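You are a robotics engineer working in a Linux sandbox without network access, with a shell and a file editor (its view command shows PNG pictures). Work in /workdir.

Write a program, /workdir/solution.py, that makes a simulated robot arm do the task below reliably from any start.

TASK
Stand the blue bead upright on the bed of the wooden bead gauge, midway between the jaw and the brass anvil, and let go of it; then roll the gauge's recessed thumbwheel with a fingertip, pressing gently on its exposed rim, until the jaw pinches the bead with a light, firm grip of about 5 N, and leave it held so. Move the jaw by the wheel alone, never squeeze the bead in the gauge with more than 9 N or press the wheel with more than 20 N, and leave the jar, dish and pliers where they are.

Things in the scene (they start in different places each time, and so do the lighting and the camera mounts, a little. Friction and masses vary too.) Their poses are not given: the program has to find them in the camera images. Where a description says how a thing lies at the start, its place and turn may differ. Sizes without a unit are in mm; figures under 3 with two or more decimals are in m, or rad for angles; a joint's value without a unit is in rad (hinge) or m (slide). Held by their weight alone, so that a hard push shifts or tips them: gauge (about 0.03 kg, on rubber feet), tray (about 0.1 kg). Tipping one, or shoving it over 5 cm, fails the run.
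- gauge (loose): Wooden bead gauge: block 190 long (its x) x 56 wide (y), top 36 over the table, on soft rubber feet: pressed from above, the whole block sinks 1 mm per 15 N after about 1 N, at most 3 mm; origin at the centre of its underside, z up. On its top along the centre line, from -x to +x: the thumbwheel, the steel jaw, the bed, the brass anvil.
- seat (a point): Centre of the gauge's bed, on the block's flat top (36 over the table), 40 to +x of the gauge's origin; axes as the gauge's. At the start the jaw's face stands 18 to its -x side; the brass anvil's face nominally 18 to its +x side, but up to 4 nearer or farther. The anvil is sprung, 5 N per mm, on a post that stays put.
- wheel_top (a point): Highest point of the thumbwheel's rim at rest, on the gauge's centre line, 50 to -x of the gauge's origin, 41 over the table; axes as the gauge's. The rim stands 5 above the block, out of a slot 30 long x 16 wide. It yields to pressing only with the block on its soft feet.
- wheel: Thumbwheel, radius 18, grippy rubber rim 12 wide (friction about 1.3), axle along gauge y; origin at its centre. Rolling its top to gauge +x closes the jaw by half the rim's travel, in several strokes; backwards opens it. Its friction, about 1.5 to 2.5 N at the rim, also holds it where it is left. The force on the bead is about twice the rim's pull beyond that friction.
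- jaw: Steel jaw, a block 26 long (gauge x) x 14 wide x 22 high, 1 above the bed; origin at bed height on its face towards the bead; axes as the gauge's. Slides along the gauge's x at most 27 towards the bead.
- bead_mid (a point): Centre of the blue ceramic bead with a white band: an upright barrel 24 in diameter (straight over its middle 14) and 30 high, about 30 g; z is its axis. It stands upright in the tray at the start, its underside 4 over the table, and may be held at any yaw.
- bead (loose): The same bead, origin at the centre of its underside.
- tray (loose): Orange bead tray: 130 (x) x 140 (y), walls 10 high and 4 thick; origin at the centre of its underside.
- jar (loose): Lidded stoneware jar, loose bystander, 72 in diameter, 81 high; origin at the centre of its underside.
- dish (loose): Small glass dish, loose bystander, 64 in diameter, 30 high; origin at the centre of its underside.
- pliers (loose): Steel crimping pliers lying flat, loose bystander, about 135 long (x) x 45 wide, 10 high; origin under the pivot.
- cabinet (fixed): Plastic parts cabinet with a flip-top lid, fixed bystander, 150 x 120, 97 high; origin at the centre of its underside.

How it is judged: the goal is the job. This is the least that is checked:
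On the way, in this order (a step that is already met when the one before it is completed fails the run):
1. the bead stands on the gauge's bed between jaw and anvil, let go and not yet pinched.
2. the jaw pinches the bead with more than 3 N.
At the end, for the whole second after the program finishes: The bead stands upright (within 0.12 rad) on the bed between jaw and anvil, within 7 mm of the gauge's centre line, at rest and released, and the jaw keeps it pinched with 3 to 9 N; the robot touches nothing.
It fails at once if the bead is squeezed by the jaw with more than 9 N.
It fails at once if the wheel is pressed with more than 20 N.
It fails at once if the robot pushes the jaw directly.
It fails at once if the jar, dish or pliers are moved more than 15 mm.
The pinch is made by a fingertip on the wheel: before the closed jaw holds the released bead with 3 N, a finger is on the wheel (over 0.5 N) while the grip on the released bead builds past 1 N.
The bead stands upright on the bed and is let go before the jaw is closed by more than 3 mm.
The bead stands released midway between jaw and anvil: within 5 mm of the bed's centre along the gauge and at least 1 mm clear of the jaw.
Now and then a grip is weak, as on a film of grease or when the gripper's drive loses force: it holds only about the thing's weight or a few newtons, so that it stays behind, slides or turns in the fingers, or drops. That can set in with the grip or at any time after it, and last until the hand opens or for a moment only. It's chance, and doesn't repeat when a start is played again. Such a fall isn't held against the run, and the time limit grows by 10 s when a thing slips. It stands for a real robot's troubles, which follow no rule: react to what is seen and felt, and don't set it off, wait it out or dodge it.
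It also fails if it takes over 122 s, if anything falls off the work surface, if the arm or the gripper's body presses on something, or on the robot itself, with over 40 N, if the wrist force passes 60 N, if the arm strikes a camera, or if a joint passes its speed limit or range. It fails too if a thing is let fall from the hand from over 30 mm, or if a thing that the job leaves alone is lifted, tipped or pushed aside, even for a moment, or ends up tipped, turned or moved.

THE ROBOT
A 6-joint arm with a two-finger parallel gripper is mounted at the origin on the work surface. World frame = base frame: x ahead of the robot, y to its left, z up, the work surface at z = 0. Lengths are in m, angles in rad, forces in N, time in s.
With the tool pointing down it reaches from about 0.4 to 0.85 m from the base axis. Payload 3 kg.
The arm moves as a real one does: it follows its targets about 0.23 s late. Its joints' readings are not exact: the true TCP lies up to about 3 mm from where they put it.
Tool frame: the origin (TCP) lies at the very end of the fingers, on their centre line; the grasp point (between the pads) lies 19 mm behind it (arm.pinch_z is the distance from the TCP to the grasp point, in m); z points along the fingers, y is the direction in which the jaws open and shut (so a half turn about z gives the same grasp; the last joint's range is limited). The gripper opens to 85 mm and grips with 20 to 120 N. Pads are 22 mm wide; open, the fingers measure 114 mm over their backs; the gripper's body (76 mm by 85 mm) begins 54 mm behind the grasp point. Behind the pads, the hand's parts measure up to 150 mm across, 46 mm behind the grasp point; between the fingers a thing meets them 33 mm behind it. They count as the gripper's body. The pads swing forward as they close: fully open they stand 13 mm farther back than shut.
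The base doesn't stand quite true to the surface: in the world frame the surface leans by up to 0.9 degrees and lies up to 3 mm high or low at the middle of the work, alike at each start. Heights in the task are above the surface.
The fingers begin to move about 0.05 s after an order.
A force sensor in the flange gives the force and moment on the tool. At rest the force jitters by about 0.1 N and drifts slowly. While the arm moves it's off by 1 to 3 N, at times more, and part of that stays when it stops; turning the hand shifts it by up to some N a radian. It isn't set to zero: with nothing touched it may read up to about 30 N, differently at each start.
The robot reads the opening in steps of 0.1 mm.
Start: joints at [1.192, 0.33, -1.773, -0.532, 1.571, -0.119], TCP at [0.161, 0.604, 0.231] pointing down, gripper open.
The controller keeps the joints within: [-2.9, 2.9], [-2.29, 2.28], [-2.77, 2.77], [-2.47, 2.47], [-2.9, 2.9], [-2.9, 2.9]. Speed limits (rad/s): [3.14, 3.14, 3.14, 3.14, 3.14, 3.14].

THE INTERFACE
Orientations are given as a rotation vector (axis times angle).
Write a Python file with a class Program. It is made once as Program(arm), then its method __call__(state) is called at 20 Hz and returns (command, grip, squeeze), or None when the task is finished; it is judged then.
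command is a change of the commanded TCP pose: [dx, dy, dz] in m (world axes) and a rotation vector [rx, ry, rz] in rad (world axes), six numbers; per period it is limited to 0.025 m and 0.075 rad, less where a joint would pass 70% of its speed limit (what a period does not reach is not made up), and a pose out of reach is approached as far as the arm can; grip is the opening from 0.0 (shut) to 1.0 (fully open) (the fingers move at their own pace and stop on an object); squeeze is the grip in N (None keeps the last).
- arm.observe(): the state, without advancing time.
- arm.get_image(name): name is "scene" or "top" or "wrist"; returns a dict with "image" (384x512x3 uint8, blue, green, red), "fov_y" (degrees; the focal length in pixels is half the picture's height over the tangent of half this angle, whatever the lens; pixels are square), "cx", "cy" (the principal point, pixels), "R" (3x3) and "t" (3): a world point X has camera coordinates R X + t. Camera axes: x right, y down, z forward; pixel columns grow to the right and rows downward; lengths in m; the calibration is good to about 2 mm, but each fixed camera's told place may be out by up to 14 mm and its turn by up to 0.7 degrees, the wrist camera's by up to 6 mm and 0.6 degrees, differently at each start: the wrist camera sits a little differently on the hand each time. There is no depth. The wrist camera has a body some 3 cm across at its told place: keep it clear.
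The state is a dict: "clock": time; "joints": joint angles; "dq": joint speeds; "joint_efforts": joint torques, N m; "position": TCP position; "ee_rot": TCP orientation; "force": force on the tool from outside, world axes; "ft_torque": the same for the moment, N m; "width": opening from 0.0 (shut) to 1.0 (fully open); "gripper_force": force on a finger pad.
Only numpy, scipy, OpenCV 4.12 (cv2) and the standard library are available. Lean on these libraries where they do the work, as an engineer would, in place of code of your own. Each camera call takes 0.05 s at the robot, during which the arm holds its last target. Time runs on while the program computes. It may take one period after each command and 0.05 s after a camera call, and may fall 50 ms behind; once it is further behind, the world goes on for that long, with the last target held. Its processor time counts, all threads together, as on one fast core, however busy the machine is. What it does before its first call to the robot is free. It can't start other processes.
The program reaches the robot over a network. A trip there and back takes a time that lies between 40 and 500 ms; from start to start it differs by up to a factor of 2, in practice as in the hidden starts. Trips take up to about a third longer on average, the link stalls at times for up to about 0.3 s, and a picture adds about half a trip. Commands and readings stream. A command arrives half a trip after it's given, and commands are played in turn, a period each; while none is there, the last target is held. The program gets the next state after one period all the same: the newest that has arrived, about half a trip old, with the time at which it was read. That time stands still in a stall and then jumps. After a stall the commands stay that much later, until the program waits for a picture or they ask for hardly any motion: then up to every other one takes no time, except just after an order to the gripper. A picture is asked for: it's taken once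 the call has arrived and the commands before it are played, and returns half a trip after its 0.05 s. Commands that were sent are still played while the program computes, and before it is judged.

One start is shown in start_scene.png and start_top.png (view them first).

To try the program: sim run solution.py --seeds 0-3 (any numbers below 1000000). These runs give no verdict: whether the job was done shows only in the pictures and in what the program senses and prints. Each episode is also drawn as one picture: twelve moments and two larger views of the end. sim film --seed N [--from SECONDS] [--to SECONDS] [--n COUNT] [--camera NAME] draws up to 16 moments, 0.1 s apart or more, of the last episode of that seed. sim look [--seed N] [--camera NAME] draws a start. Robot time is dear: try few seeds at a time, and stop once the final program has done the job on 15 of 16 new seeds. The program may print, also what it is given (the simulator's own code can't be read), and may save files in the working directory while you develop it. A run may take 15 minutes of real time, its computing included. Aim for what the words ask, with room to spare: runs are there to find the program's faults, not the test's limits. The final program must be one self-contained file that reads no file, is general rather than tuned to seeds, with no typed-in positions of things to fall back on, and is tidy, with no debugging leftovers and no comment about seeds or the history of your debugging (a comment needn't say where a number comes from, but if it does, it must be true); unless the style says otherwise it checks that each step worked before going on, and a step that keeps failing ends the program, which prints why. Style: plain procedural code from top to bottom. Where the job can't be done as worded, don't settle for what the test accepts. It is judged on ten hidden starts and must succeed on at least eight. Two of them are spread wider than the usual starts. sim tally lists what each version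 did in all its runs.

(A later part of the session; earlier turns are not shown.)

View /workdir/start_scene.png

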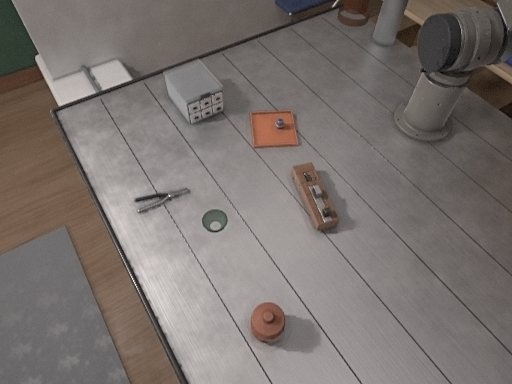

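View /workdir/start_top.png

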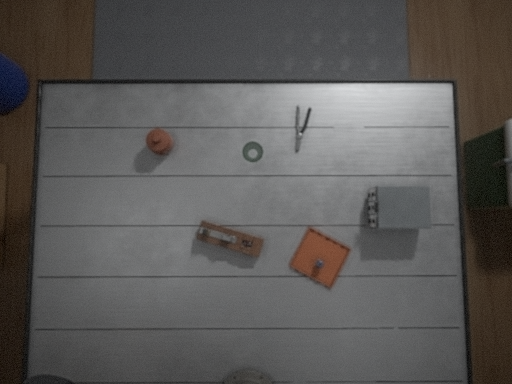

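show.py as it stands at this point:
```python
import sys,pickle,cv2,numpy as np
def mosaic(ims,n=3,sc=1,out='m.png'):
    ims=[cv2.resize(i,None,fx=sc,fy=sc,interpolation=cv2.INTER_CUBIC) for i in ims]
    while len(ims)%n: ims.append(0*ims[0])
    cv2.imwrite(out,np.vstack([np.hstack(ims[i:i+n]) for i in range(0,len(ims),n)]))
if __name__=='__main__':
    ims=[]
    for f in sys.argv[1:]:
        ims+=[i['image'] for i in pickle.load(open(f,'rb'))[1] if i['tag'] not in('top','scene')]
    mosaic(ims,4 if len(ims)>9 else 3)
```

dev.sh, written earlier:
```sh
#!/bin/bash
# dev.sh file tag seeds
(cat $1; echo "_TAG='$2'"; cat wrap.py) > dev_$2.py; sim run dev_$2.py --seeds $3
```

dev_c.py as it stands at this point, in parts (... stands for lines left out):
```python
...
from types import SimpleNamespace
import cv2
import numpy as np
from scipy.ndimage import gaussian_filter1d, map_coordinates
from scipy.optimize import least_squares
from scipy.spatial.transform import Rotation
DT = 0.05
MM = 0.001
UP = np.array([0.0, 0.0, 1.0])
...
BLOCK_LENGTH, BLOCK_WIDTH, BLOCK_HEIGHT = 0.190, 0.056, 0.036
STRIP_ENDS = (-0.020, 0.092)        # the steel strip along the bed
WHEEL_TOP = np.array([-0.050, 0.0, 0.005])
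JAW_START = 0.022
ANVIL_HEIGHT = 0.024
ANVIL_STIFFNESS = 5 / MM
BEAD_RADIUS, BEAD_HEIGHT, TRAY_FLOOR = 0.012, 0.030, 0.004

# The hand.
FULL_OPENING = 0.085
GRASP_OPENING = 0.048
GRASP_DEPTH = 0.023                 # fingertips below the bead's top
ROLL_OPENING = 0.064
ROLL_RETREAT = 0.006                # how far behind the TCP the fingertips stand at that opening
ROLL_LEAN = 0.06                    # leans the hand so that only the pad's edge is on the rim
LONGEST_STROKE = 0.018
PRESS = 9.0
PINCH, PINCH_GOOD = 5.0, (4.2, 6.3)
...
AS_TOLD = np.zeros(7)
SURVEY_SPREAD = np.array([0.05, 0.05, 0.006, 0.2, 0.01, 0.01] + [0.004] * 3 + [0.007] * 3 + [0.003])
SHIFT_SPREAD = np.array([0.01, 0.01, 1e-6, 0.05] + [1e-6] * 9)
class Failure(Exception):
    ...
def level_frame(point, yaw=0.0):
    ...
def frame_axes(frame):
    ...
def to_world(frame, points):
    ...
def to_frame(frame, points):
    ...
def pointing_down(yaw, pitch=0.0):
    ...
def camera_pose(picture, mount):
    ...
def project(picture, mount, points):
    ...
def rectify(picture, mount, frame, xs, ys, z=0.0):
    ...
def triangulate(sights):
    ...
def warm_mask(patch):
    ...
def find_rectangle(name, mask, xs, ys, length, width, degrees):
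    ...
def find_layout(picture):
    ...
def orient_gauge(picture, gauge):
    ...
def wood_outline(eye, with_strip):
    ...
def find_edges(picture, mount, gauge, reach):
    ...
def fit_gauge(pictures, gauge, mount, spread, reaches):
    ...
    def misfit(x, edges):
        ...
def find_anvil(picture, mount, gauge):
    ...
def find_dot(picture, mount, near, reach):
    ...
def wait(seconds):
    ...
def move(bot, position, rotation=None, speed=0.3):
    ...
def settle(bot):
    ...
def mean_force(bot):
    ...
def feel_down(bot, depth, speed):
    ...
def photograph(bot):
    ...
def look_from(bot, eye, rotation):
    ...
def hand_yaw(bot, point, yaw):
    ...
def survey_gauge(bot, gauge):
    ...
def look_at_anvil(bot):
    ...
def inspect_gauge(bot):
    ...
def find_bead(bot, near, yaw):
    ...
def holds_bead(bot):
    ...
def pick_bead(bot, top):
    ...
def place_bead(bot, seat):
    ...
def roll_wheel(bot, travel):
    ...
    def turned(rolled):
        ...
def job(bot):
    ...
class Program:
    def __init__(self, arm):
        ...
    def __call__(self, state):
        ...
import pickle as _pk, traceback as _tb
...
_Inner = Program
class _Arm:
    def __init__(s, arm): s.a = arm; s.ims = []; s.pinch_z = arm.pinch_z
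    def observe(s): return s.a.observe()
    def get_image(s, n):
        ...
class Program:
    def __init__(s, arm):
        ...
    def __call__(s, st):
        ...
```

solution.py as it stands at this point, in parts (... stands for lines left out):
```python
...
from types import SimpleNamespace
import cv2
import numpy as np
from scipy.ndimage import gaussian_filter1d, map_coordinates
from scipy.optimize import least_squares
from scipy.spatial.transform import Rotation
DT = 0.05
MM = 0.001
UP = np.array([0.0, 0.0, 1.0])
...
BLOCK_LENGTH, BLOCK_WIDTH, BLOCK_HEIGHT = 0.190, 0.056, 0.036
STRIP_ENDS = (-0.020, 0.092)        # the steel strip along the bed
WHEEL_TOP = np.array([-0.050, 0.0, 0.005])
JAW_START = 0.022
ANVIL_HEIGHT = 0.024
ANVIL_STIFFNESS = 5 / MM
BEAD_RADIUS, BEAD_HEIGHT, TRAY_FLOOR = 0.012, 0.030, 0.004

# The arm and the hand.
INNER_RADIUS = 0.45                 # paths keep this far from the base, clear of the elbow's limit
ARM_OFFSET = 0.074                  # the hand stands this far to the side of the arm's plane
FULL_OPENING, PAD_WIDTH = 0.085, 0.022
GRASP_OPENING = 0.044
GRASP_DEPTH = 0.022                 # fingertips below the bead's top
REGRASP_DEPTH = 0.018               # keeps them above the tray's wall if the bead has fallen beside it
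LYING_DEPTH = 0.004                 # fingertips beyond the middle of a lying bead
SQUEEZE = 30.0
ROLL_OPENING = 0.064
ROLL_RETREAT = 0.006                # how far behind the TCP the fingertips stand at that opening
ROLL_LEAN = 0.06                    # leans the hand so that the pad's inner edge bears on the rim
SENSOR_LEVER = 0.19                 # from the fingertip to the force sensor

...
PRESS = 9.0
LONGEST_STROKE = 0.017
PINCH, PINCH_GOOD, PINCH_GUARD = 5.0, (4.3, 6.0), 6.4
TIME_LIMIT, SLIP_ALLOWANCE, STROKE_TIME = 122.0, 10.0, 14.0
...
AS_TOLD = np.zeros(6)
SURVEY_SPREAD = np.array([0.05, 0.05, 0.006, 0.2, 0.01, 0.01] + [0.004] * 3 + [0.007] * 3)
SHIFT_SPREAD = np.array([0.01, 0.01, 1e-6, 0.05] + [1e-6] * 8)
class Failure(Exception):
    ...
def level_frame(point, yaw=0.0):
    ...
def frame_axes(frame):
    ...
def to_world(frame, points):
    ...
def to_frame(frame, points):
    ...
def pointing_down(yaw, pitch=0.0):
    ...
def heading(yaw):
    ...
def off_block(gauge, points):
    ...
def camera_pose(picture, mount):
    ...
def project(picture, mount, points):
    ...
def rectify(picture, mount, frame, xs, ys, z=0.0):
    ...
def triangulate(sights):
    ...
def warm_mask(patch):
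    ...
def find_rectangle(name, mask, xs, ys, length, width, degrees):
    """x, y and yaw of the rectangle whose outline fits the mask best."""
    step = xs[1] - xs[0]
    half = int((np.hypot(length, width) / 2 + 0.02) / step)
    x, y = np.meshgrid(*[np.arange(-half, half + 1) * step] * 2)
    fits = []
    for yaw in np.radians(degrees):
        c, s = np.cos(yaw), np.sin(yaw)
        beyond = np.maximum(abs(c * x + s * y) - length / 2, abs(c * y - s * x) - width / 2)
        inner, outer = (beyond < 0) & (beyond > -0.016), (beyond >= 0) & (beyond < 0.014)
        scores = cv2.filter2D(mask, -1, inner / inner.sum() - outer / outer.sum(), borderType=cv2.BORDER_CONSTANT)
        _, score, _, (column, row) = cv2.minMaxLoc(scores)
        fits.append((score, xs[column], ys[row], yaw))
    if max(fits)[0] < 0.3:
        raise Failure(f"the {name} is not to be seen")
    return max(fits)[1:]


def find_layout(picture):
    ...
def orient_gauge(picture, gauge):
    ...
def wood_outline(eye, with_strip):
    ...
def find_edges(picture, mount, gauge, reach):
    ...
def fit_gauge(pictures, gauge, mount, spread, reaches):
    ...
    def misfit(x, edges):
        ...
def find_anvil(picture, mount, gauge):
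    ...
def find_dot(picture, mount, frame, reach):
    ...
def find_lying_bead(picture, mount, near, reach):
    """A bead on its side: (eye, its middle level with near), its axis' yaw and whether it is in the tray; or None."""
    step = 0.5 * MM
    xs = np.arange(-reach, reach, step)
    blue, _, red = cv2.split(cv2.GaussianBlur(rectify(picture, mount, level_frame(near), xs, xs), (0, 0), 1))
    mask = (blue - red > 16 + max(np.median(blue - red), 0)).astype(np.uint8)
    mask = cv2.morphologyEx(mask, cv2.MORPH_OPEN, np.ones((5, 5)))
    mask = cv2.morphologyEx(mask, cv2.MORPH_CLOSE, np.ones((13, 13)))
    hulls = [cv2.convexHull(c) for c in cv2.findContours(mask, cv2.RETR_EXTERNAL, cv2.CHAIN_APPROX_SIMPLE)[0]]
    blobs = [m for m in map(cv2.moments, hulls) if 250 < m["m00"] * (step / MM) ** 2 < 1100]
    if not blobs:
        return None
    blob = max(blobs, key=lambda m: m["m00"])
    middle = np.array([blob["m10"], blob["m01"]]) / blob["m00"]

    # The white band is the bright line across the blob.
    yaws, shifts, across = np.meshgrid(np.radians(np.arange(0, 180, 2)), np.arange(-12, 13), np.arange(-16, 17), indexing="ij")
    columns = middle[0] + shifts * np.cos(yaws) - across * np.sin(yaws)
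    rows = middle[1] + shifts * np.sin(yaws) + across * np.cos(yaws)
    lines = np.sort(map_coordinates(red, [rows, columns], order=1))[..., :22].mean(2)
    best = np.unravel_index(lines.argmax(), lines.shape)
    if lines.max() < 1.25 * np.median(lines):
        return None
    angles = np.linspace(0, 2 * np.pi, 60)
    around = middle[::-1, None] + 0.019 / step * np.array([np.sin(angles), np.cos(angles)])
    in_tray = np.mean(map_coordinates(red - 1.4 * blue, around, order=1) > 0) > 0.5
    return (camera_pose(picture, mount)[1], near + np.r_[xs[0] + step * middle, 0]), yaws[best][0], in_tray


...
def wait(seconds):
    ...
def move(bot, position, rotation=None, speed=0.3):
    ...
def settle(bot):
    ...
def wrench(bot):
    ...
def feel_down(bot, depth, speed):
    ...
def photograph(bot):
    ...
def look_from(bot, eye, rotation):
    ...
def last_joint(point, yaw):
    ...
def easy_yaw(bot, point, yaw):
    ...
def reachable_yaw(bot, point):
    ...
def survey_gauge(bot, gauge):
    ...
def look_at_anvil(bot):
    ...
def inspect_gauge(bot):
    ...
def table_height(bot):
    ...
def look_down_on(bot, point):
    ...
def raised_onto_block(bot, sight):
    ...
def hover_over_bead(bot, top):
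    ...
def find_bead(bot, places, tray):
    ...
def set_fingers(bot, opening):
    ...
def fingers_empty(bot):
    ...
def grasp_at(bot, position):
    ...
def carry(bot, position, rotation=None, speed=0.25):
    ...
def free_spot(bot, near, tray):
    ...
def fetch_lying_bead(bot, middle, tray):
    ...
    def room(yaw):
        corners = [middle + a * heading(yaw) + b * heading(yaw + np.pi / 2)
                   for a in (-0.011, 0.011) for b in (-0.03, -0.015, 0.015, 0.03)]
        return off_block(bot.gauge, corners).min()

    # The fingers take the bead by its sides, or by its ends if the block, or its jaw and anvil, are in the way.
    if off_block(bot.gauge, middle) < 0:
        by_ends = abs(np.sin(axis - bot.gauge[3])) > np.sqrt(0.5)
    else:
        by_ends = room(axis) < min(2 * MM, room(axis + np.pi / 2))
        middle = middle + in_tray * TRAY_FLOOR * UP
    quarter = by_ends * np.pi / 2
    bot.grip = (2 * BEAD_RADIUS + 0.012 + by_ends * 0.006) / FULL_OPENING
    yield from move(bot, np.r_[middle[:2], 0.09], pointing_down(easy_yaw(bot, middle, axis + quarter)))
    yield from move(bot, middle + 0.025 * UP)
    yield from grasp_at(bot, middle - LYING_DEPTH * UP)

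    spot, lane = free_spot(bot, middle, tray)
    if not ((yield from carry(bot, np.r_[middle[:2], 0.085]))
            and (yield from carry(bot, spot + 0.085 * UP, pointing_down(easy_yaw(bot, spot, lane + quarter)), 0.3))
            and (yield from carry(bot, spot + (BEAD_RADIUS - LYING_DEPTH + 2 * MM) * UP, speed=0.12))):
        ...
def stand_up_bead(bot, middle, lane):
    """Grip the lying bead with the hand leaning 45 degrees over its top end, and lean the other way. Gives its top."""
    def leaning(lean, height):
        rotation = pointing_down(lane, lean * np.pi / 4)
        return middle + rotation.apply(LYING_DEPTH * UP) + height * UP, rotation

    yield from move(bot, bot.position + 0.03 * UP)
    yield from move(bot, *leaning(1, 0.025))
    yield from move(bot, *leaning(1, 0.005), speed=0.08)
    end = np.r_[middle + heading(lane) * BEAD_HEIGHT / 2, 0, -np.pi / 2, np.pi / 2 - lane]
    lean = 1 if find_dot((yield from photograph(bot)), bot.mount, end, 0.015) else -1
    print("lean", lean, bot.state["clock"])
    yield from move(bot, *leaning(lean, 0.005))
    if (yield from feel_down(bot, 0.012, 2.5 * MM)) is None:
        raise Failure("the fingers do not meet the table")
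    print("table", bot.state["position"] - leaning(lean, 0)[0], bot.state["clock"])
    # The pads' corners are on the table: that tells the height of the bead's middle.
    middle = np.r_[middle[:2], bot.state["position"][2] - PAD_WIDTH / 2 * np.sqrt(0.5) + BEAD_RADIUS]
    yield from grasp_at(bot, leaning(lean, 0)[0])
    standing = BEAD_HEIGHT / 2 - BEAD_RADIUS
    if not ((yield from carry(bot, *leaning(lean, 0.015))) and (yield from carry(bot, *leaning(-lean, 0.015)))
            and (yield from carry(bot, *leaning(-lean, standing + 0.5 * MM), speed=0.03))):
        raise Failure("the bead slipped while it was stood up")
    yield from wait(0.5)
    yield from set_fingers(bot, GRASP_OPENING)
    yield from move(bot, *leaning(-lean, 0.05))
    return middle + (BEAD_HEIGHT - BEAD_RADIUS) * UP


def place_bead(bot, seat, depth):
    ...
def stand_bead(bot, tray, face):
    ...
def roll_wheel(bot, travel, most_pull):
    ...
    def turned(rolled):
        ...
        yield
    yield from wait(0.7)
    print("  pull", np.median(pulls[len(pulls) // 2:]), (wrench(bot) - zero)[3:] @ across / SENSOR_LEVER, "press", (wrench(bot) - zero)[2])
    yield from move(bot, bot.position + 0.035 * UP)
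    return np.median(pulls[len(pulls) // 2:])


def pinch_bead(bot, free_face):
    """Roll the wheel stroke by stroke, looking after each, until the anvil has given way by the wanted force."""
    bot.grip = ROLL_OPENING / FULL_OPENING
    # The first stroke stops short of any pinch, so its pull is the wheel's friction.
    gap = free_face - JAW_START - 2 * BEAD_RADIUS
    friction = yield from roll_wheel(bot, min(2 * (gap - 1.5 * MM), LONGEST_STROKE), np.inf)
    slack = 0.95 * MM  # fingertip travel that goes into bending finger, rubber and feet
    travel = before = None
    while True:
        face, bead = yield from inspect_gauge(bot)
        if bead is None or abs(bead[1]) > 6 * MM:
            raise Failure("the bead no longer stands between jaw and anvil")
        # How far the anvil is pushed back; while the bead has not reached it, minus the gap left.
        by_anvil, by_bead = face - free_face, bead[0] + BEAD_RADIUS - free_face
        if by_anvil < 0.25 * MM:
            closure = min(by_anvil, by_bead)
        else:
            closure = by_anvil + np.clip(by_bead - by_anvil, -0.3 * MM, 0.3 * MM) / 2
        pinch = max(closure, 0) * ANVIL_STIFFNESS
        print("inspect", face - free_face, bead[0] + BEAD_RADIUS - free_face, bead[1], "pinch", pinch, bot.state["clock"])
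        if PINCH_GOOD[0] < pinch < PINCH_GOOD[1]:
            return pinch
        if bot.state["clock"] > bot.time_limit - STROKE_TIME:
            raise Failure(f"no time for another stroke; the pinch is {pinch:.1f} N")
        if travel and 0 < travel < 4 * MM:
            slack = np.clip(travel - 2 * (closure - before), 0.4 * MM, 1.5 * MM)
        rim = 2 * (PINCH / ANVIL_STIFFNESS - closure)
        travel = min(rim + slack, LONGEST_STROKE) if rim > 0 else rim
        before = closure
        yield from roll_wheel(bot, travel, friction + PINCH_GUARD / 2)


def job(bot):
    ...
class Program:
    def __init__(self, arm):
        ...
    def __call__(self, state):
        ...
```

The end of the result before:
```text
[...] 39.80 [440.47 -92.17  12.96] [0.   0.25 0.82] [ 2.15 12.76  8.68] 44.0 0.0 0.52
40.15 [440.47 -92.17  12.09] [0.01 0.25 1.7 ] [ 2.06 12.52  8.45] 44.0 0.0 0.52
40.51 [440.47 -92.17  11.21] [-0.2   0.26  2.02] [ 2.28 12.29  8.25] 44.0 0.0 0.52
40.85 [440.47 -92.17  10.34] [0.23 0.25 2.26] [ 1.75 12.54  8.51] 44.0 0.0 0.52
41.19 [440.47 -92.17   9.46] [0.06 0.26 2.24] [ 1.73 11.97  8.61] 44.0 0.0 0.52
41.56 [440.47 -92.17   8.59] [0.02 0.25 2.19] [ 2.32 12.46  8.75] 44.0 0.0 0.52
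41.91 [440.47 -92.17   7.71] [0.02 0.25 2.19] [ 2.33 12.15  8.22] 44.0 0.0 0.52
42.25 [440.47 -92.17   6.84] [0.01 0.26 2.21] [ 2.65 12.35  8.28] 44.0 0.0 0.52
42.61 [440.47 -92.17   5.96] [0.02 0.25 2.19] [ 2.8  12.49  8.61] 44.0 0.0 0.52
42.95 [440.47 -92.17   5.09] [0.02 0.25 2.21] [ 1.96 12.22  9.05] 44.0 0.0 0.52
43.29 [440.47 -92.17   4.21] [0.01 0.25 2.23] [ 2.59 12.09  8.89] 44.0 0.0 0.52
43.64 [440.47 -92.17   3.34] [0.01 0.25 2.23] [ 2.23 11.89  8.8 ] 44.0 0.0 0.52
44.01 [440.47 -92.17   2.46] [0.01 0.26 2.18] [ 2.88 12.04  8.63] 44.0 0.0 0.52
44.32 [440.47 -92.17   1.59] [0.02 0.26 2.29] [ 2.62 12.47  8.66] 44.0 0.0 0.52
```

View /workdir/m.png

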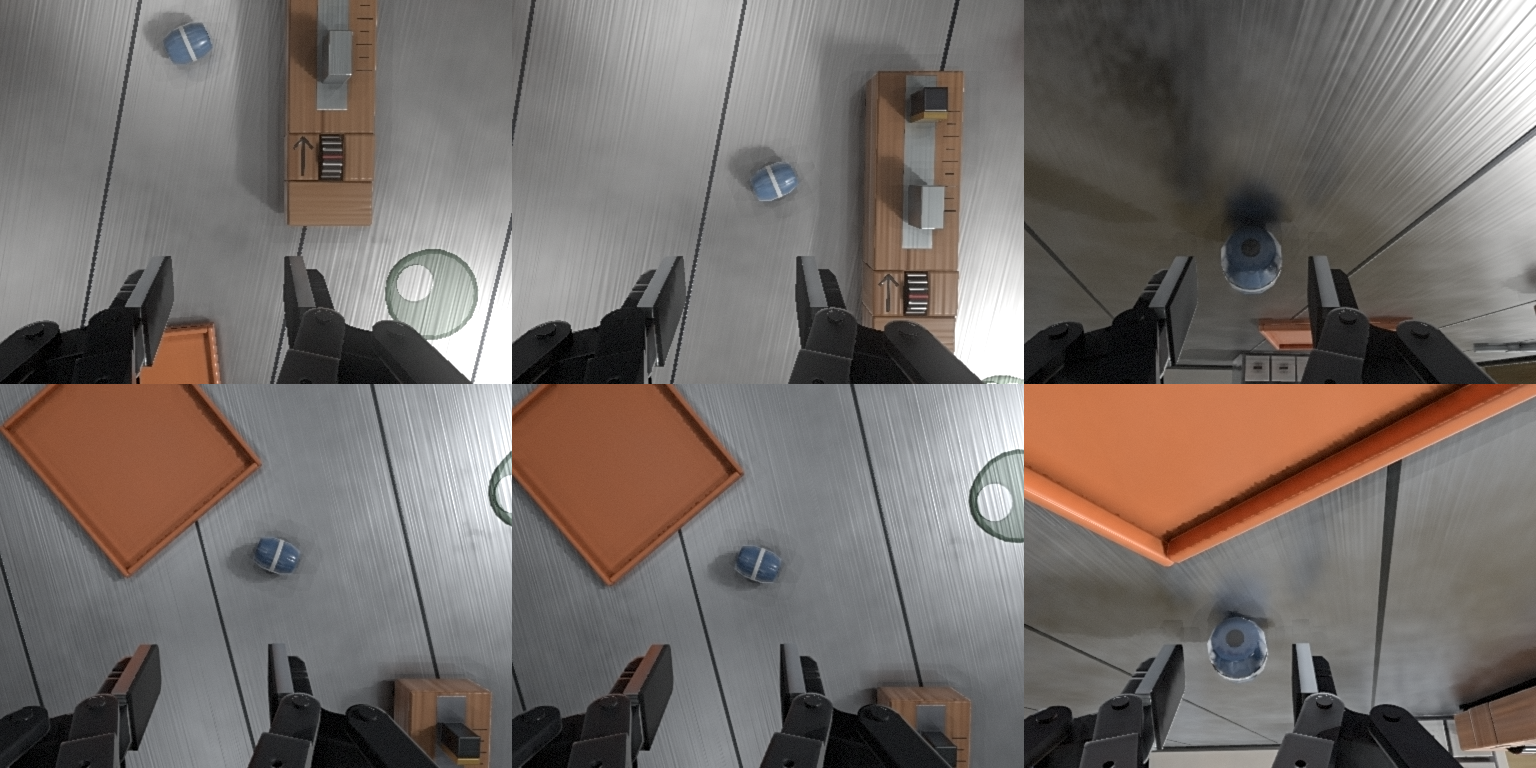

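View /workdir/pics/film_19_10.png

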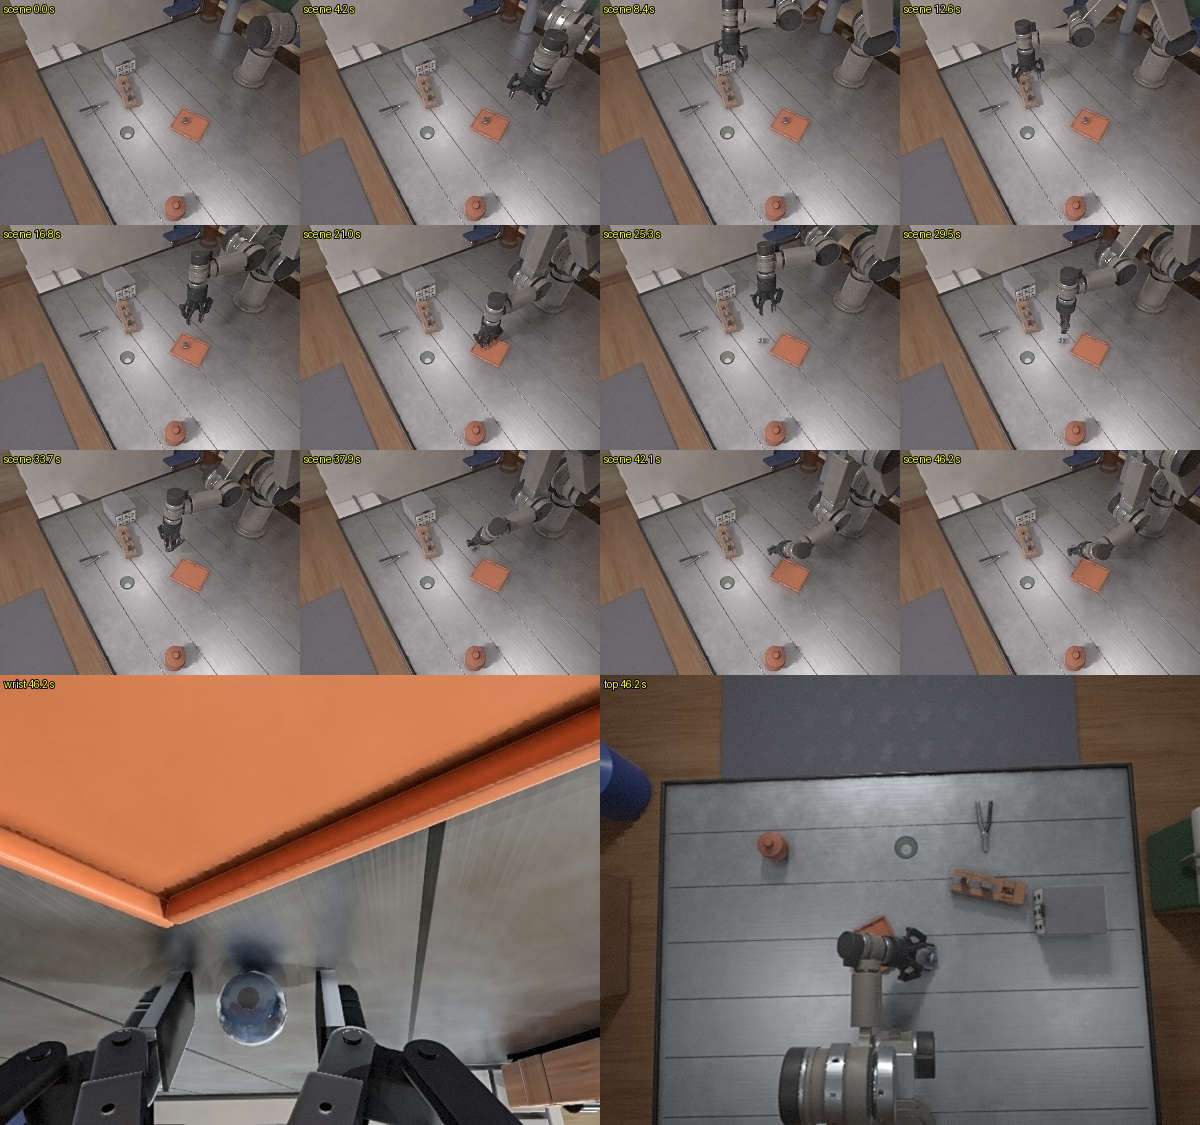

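```bash
cd /workdir; python3 - <<'E'
s=open('solution.py').read()
def sub(a,b,new):
    global s
    i=s.index(a); j=s.index(b,i); s=s[:i]+new+s[j:]
def rep(a,b):
    global s
    assert a in s,a; s=s.replace(a,b)
sub("    if (yield from feel_down(bot, 0.012, 2.5","    yield from grasp_at(bot, leaning","")
rep("LYING_DEPTH = 0.004 ","LYING_DEPTH = 0.005 ")
rep("FULL_OPENING, PAD_WIDTH = 0.085, 0.022","FULL_OPENING = 0.085")
rep("LYING_DEPTH + 2 * MM) * UP, speed=0.12","LYING_DEPTH + 4 * MM) * UP, speed=0.1")
rep("standing + 0.5 * MM), speed=0.03","standing + 2.5 * MM), speed=0.02")
rep("    yield from move(bot, *leaning(1, 0.005), speed=0.08)","    yield from move(bot, *leaning(1, 0.008), speed=0.08)")
rep("*leaning(lean, 0.005))","*leaning(lean, 0.008))")
rep("leaning(lean, 0.015))) and (yield from carry(bot, *leaning(-lean, 0.015)))","leaning(lean, 0.02))) and (yield from carry(bot, *leaning(-lean, 0.02)))")
open('solution.py','w').write(s)
d=open('drop.py').read(); d=d[:d.index("def pinch_bead")]
open('drop_full.py','w').write(d)
E
cat solution.py drop_full.py > t.py; ./dev.sh t.py g 10-13
```

```text
seed 10: ran (100.94 s, 0.73 s of it while the program computed)
  peaks (forces smoothed over 0.04 s; joint_speed as a share of its limit): {'wrist_N': 10.26, 'joint_speed': 0.44}
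  printed:
    [ 0.6183 -0.2425  0.035   1.3304 -0.0074  0.0055] [-0.0006  0.003   0.0052 -0.0009 -0.0147  0.0003] 0.056299999999999704 12.85
    top [0.4808 0.0464 0.0328] 18.5583
    DROP 0.7439703658677899
    The bead slipped from the fingers.
    The bead lies on its side.
    lean -1 38.1417
    top [ 0.4217 -0.1547  0.029 ] 48.4167
    placed 0.018 [0.0002 0.0002 0.015 ] 58.2583 22.04824355971897
    inspect 0.0563399999999997 [0.0383 0.0011 0.03  ] [0.0391 0.     0.    ] 60.9583
    wheel [ 0.0001  0.0002 -0.0004] 68.4667 travel 0.017
      pull 2.4180509986838383 1.0564000899634984 press 6.512038039373946
    inspect -1.9999999999999185e-05 -0.0032795492636845877 0.0013141867320851958 pinch 0.0 75.575
    wheel [ 0.0002  0.0001 -0.0004] 80.4583 travel 0.009509098527369175
      pull 2.557159917059299 2.724578355527746 press 7.016882363206303
    inspect 0.0004199999999999829 0.00035908989238712247 0.0015889056343173522 pinch 1.9477247309677634 88.2583
    wheel [ 0.0001  0.0002 -0.0005] 93.25 travel 0.0021709101076128946
      pull 3.6960580740056064 4.847935188246325 press 7.962248807098126
    inspect 0.00097999999999996 0.0008317159599422544 0.0015507310195276604 pinch 4.529289899855536 99.375
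    Done: the jaw holds the bead with about 4.5 N.
    d/r_g_8666.pkl
seed 11: ran (100.88 s, 0.62 s of it while the program computed)
  peaks (forces smoothed over 0.04 s; joint_speed as a share of its limit): {'wrist_N': 10.54, 'joint_speed': 0.45}
  printed:
    [ 0.6066 -0.179   0.0345  1.2409 -0.0036  0.0059] [ 0.0029  0.0043  0.0041 -0.002  -0.0003  0.0023] 0.05861999999999961 13.2167
    top [0.5109 0.1442 0.0324] 19.25
    DROP 0.2960051012067197
    The bead slipped from the fingers.
    The bead lies on its side.
    lean 1 38.3333
    top [ 0.4489 -0.0227  0.0285] 47.125
    placed 0.017828056032684867 [0.0001 0.0002 0.0149] 57.45 22.15175644028103
    inspect 0.05865999999999961 [0.0398 0.001  0.03  ] [0.0403 0.     0.    ] 60.2417
    wheel [ 0.      0.0002 -0.0001] 67.5417 travel 0.017
      pull 2.753793804048244 1.6232831533894174 press 7.811498353216095
    inspect 7.999999999999674e-05 -0.005191657275170562 0.0010861782753851567 pinch 0.0 74.7917
    wheel [0.0002 0.0002 0.0001] 79.7333 travel 0.013333314550341124
      pull 2.7055167652727006 3.641505303565057 press 7.266805852854356
    inspect 0.0005599999999999772 0.0004518638700180197 0.0012780423069246294 pinch 2.529659675044992 88.3167
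    wheel [0.0002 0.0002 0.0001] 93.275 travel 0.001938136129982003
      pull 2.8846468604527833 5.015947653073086 press 8.721390467879235
    inspect 0.0009199999999999625 0.0010683308394289978 0.0013297113364387568 pinch 4.970827098572401 99.275
    Done: the jaw holds the bead with about 5.0 N.
    d/r_g_1300.pkl
seed 12: ran (33.77 s, 1.02 s of it while the program computed)
  peaks (forces smoothed over 0.04 s; joint_speed as a share of its limit): {'wrist_N': 2.95, 'joint_speed': 0.48}
  printed:
    [ 0.4475  0.1993  0.0334  1.3399 -0.0038 -0.0042] [ 0.0012 -0.002  -0.0032 -0.0068 -0.0076 -0.0039] 0.06161999999999949 11.2417
    top [ 0.5677 -0.0684  0.0334] 17.0583
    DROP 0.5076999952590995
    The bead slipped from the fingers.
    Stopped: the bead is not to be seen.
    d/r_g_8117.pkl
seed 13: ran (105.32 s, 0.65 s of it while the program computed)
  peaks (forces smoothed over 0.04 s; joint_speed as a share of its limit): {'wrist_N': 11.69, 'joint_speed': 0.48}
  printed:
    [ 0.4646  0.0911  0.0339  1.4044 -0.0039 -0.001 ] [ 0.0043  0.001  -0.0013  0.0012 -0.0021  0.0021] 0.06201999999999947 11.2917
    top [ 0.6162 -0.0918  0.0344] 16.8333
    DROP 0.689617161415299
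    The bead slipped from the fingers.
    The bead lies on its side.
    lean 1 38.7167
    top [ 0.385  -0.2391  0.0279] 47.5417
    placed 0.018 [0.0001 0.0003 0.0136] 59.1083 22.25526932084309
    inspect 0.06197999999999947 [0.0422 0.0006 0.03  ] [0.042 0.    0.   ] 61.85
    wheel [-0.0001  0.0002 -0.0009] 70.225 travel 0.017
      pull 2.8478303430469936 1.8609934064815112 press 6.589989251021847
    inspect 0.0 -0.007758612231671964 0.000493441860979953 pinch 0.0 77.375
    wheel [ 0.0002  0.0002 -0.0009] 82.5167 travel 0.017
      pull 2.432840834918708 1.7413321324864226 press 7.217955350339438
    inspect 0.0 -0.0009031997156202579 0.00042799979672624686 pinch 0.0 91.5833
    wheel [ 0.0002  0.0002 -0.0007] 96.6333 travel 0.004756399431240516
      pull 3.9936100393221388 5.013189389063061 press 8.957914263636054
    inspect 0.0010199999999999584 0.0010695749269675411 0.0004544627047687498 pinch 5.223937317418749 103.7333
    Done: the jaw holds the bead with about 5.2 N.
    d/r_g_4820.pkl
seed 10 drawn, picture: /workdir/pics/film_23_10.png
seed 11 drawn, picture: /workdir/pics/film_23_11.png
seed 12 drawn, picture: /workdir/pics/film_23_12.png
seed 13 drawn, picture: /workdir/pics/film_23_13.png
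4 run
```

View /workdir/pics/film_23_12.png

View /workdir/pics/film_23_10.png

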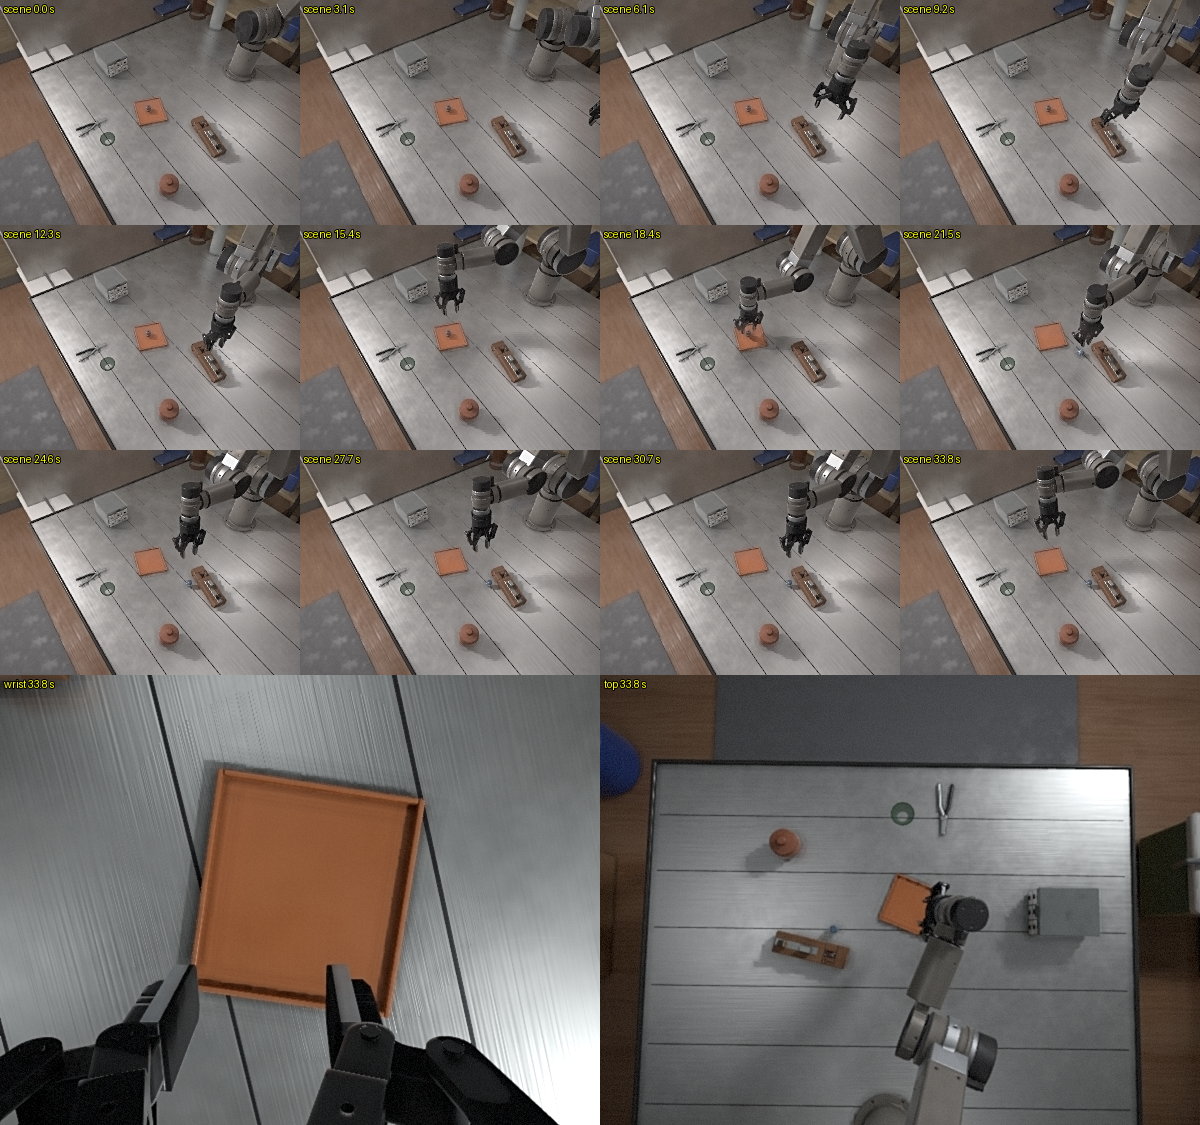

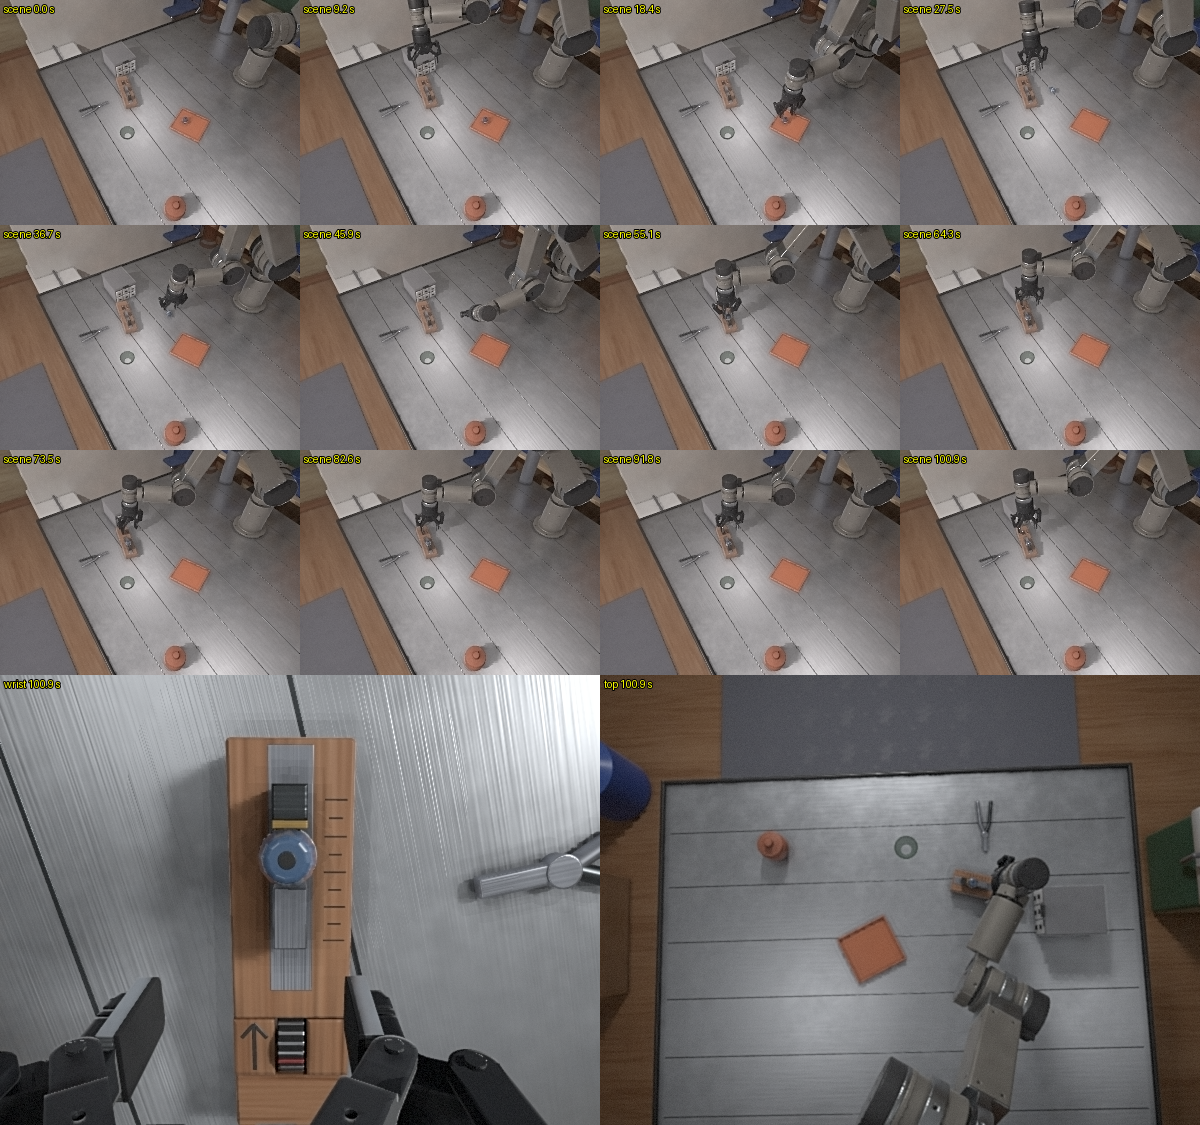

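```bash
cd /workdir; for s in $(seq 200 223); do sim look --seed $s --camera top >/dev/null; done; cat > a13.py <<'E'
import solution as S
from solution import *
from show import mosaic
import pickle,glob
src=open('solution.py').read().replace("    if lines.max() < 1.25","    print('   ratio %.2f'%(lines.max()/np.median(lines)),end='')\n    if lines.max() < 1.25").replace('    if max(fits)[0] < 0.3:','    print("%s %.2f"%(name,max(fits)[0]),end=" ")\n    if max(fits)[0] < 0.3:')
exec(src)
out=[]
for f,idx in (('g_8117',[6,8,9,10]),('g_4820',[6,8,9]),('g_1300',[6,8,9]),('g_8666',[6,8,9]),('e_3208',[6,8]),('d_7470',[6]),('d_2097',[6]),('d_9528',[6])):
    log,ims,v=pickle.load(open(f'd/r_{f}.pkl','rb')); m=v['mount'][:6]; print(f,end='')
    for i in idx:
        im=ims[i]; near=np.r_[camera_pose(im,m)[1][:2],.012]; find_lying_bead(im,m,near,.16)
        if f=='g_8117' and i>6: out.append(im['image'])
    print()
cal=ims[1]
for f in ['start_top.png']+[f'pics/look_{i}.png' for i in range(18,42)]:
    im=dict(cal,image=cv2.imread(f)); t,g=find_layout(im); print(f,t[:2].round(2),g[:2].round(2),np.degrees(g[3]).round())
    I=im['image'].copy(); uv=project(im,AS_TOLD,np.vstack([t+.02*UP,to_world(g,[[-.095,0,-.016],[.095,0,-.016]])])).astype(int)
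    cv2.circle(I,uv[0],4,(255,0,0)); cv2.line(I,uv[1],uv[2],(0,255,0)); out.append(cv2.resize(I[80:310,110:416],(512,384)))
mosaic(out,6,.6)
E
python3 a13.py
```

View /workdir/m.png

```text
g_8117   ratio 1.26   ratio 1.21   ratio 1.12   ratio 1.03
g_4820   ratio 1.78   ratio 1.77
g_1300   ratio 1.20   ratio 1.94   ratio 2.03
g_8666   ratio 1.99   ratio 2.12
e_3208   ratio 1.23   ratio 1.78
d_7470   ratio 1.24
d_2097   ratio 1.39
d_9528
tray 0.72 gauge 0.77 start_top.png [ 0.41 -0.2 ] [0.46 0.06] 75.0
tray 0.69 gauge 0.77 pics/look_18.png [0.58 0.24] [ 0.66 -0.06] 75.0
tray 0.72 gauge 0.74 pics/look_19.png [0.48 0.1 ] [ 0.63 -0.19] 95.0
tray 0.61 gauge 0.78 pics/look_20.png [0.65 0.27] [ 0.5  -0.04] 100.0
tray 0.67 gauge 0.70 pics/look_21.png [0.66 0.2 ] [ 0.66 -0.19] 80.0
tray 0.74 gauge 0.78 pics/look_22.png [0.46 0.25] [ 0.55 -0.01] 80.0
tray 0.69 gauge 0.68 pics/look_23.png [0.52 0.03] [ 0.72 -0.13] 80.0
tray 0.79 gauge 0.72 pics/look_24.png [0.65 0.23] [ 0.52 -0.16] 85.0
tray 0.69 gauge 0.75 pics/look_25.png [0.51 0.22] [ 0.64 -0.07] 95.0
tray 0.72 gauge 0.74 pics/look_26.png [0.53 0.2 ] [ 0.56 -0.1 ] 95.0
tray 0.76 gauge 0.77 pics/look_27.png [ 0.65 -0.07] [0.55 0.16] 75.0
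tray 0.74 gauge 0.77 pics/look_28.png [ 0.53 -0.18] [0.48 0.07] 95.0
tray 0.63 gauge 0.75 pics/look_29.png [0.62 0.32] [ 0.63 -0.03] 95.0
tray 0.65 gauge 0.77 pics/look_30.png [ 0.57 -0.19] [0.48 0.09] 105.0
tray 0.81 gauge 0.81 pics/look_31.png [ 0.67 -0.14] [0.56 0.25] 85.0
tray 0.65 gauge 0.77 pics/look_32.png [0.66 0.3 ] [ 0.45 -0.17] 105.0
tray 0.67 gauge 0.75 pics/look_33.png [0.67 0.14] [ 0.63 -0.19] 105.0
tray 0.80 gauge 0.74 pics/look_34.png [0.55 0.17] [ 0.68 -0.03] 95.0
tray 0.72 gauge 0.66 pics/look_35.png [0.64 0.23] [ 0.67 -0.19] 95.0
tray 0.67 gauge 0.75 pics/look_36.png [0.59 0.23] [ 0.59 -0.14] 95.0
tray 0.71 gauge 0.73 pics/look_37.png [ 0.64 -0.25] [0.67 0.27] 110.0
tray 0.66 gauge 0.76 pics/look_38.png [ 0.51 -0.24] [0.57 0.09] 110.0
tray 0.65 gauge 0.72 pics/look_39.png [0.65 0.26] [ 0.53 -0.08] 95.0
tray 0.74 gauge 0.78 pics/look_40.png [ 0.54 -0.12] [0.52 0.18] 105.0
tray 0.75 gauge 0.75 pics/look_41.png [ 0.53 -0.16] [0.7  0.05] 80.0
```

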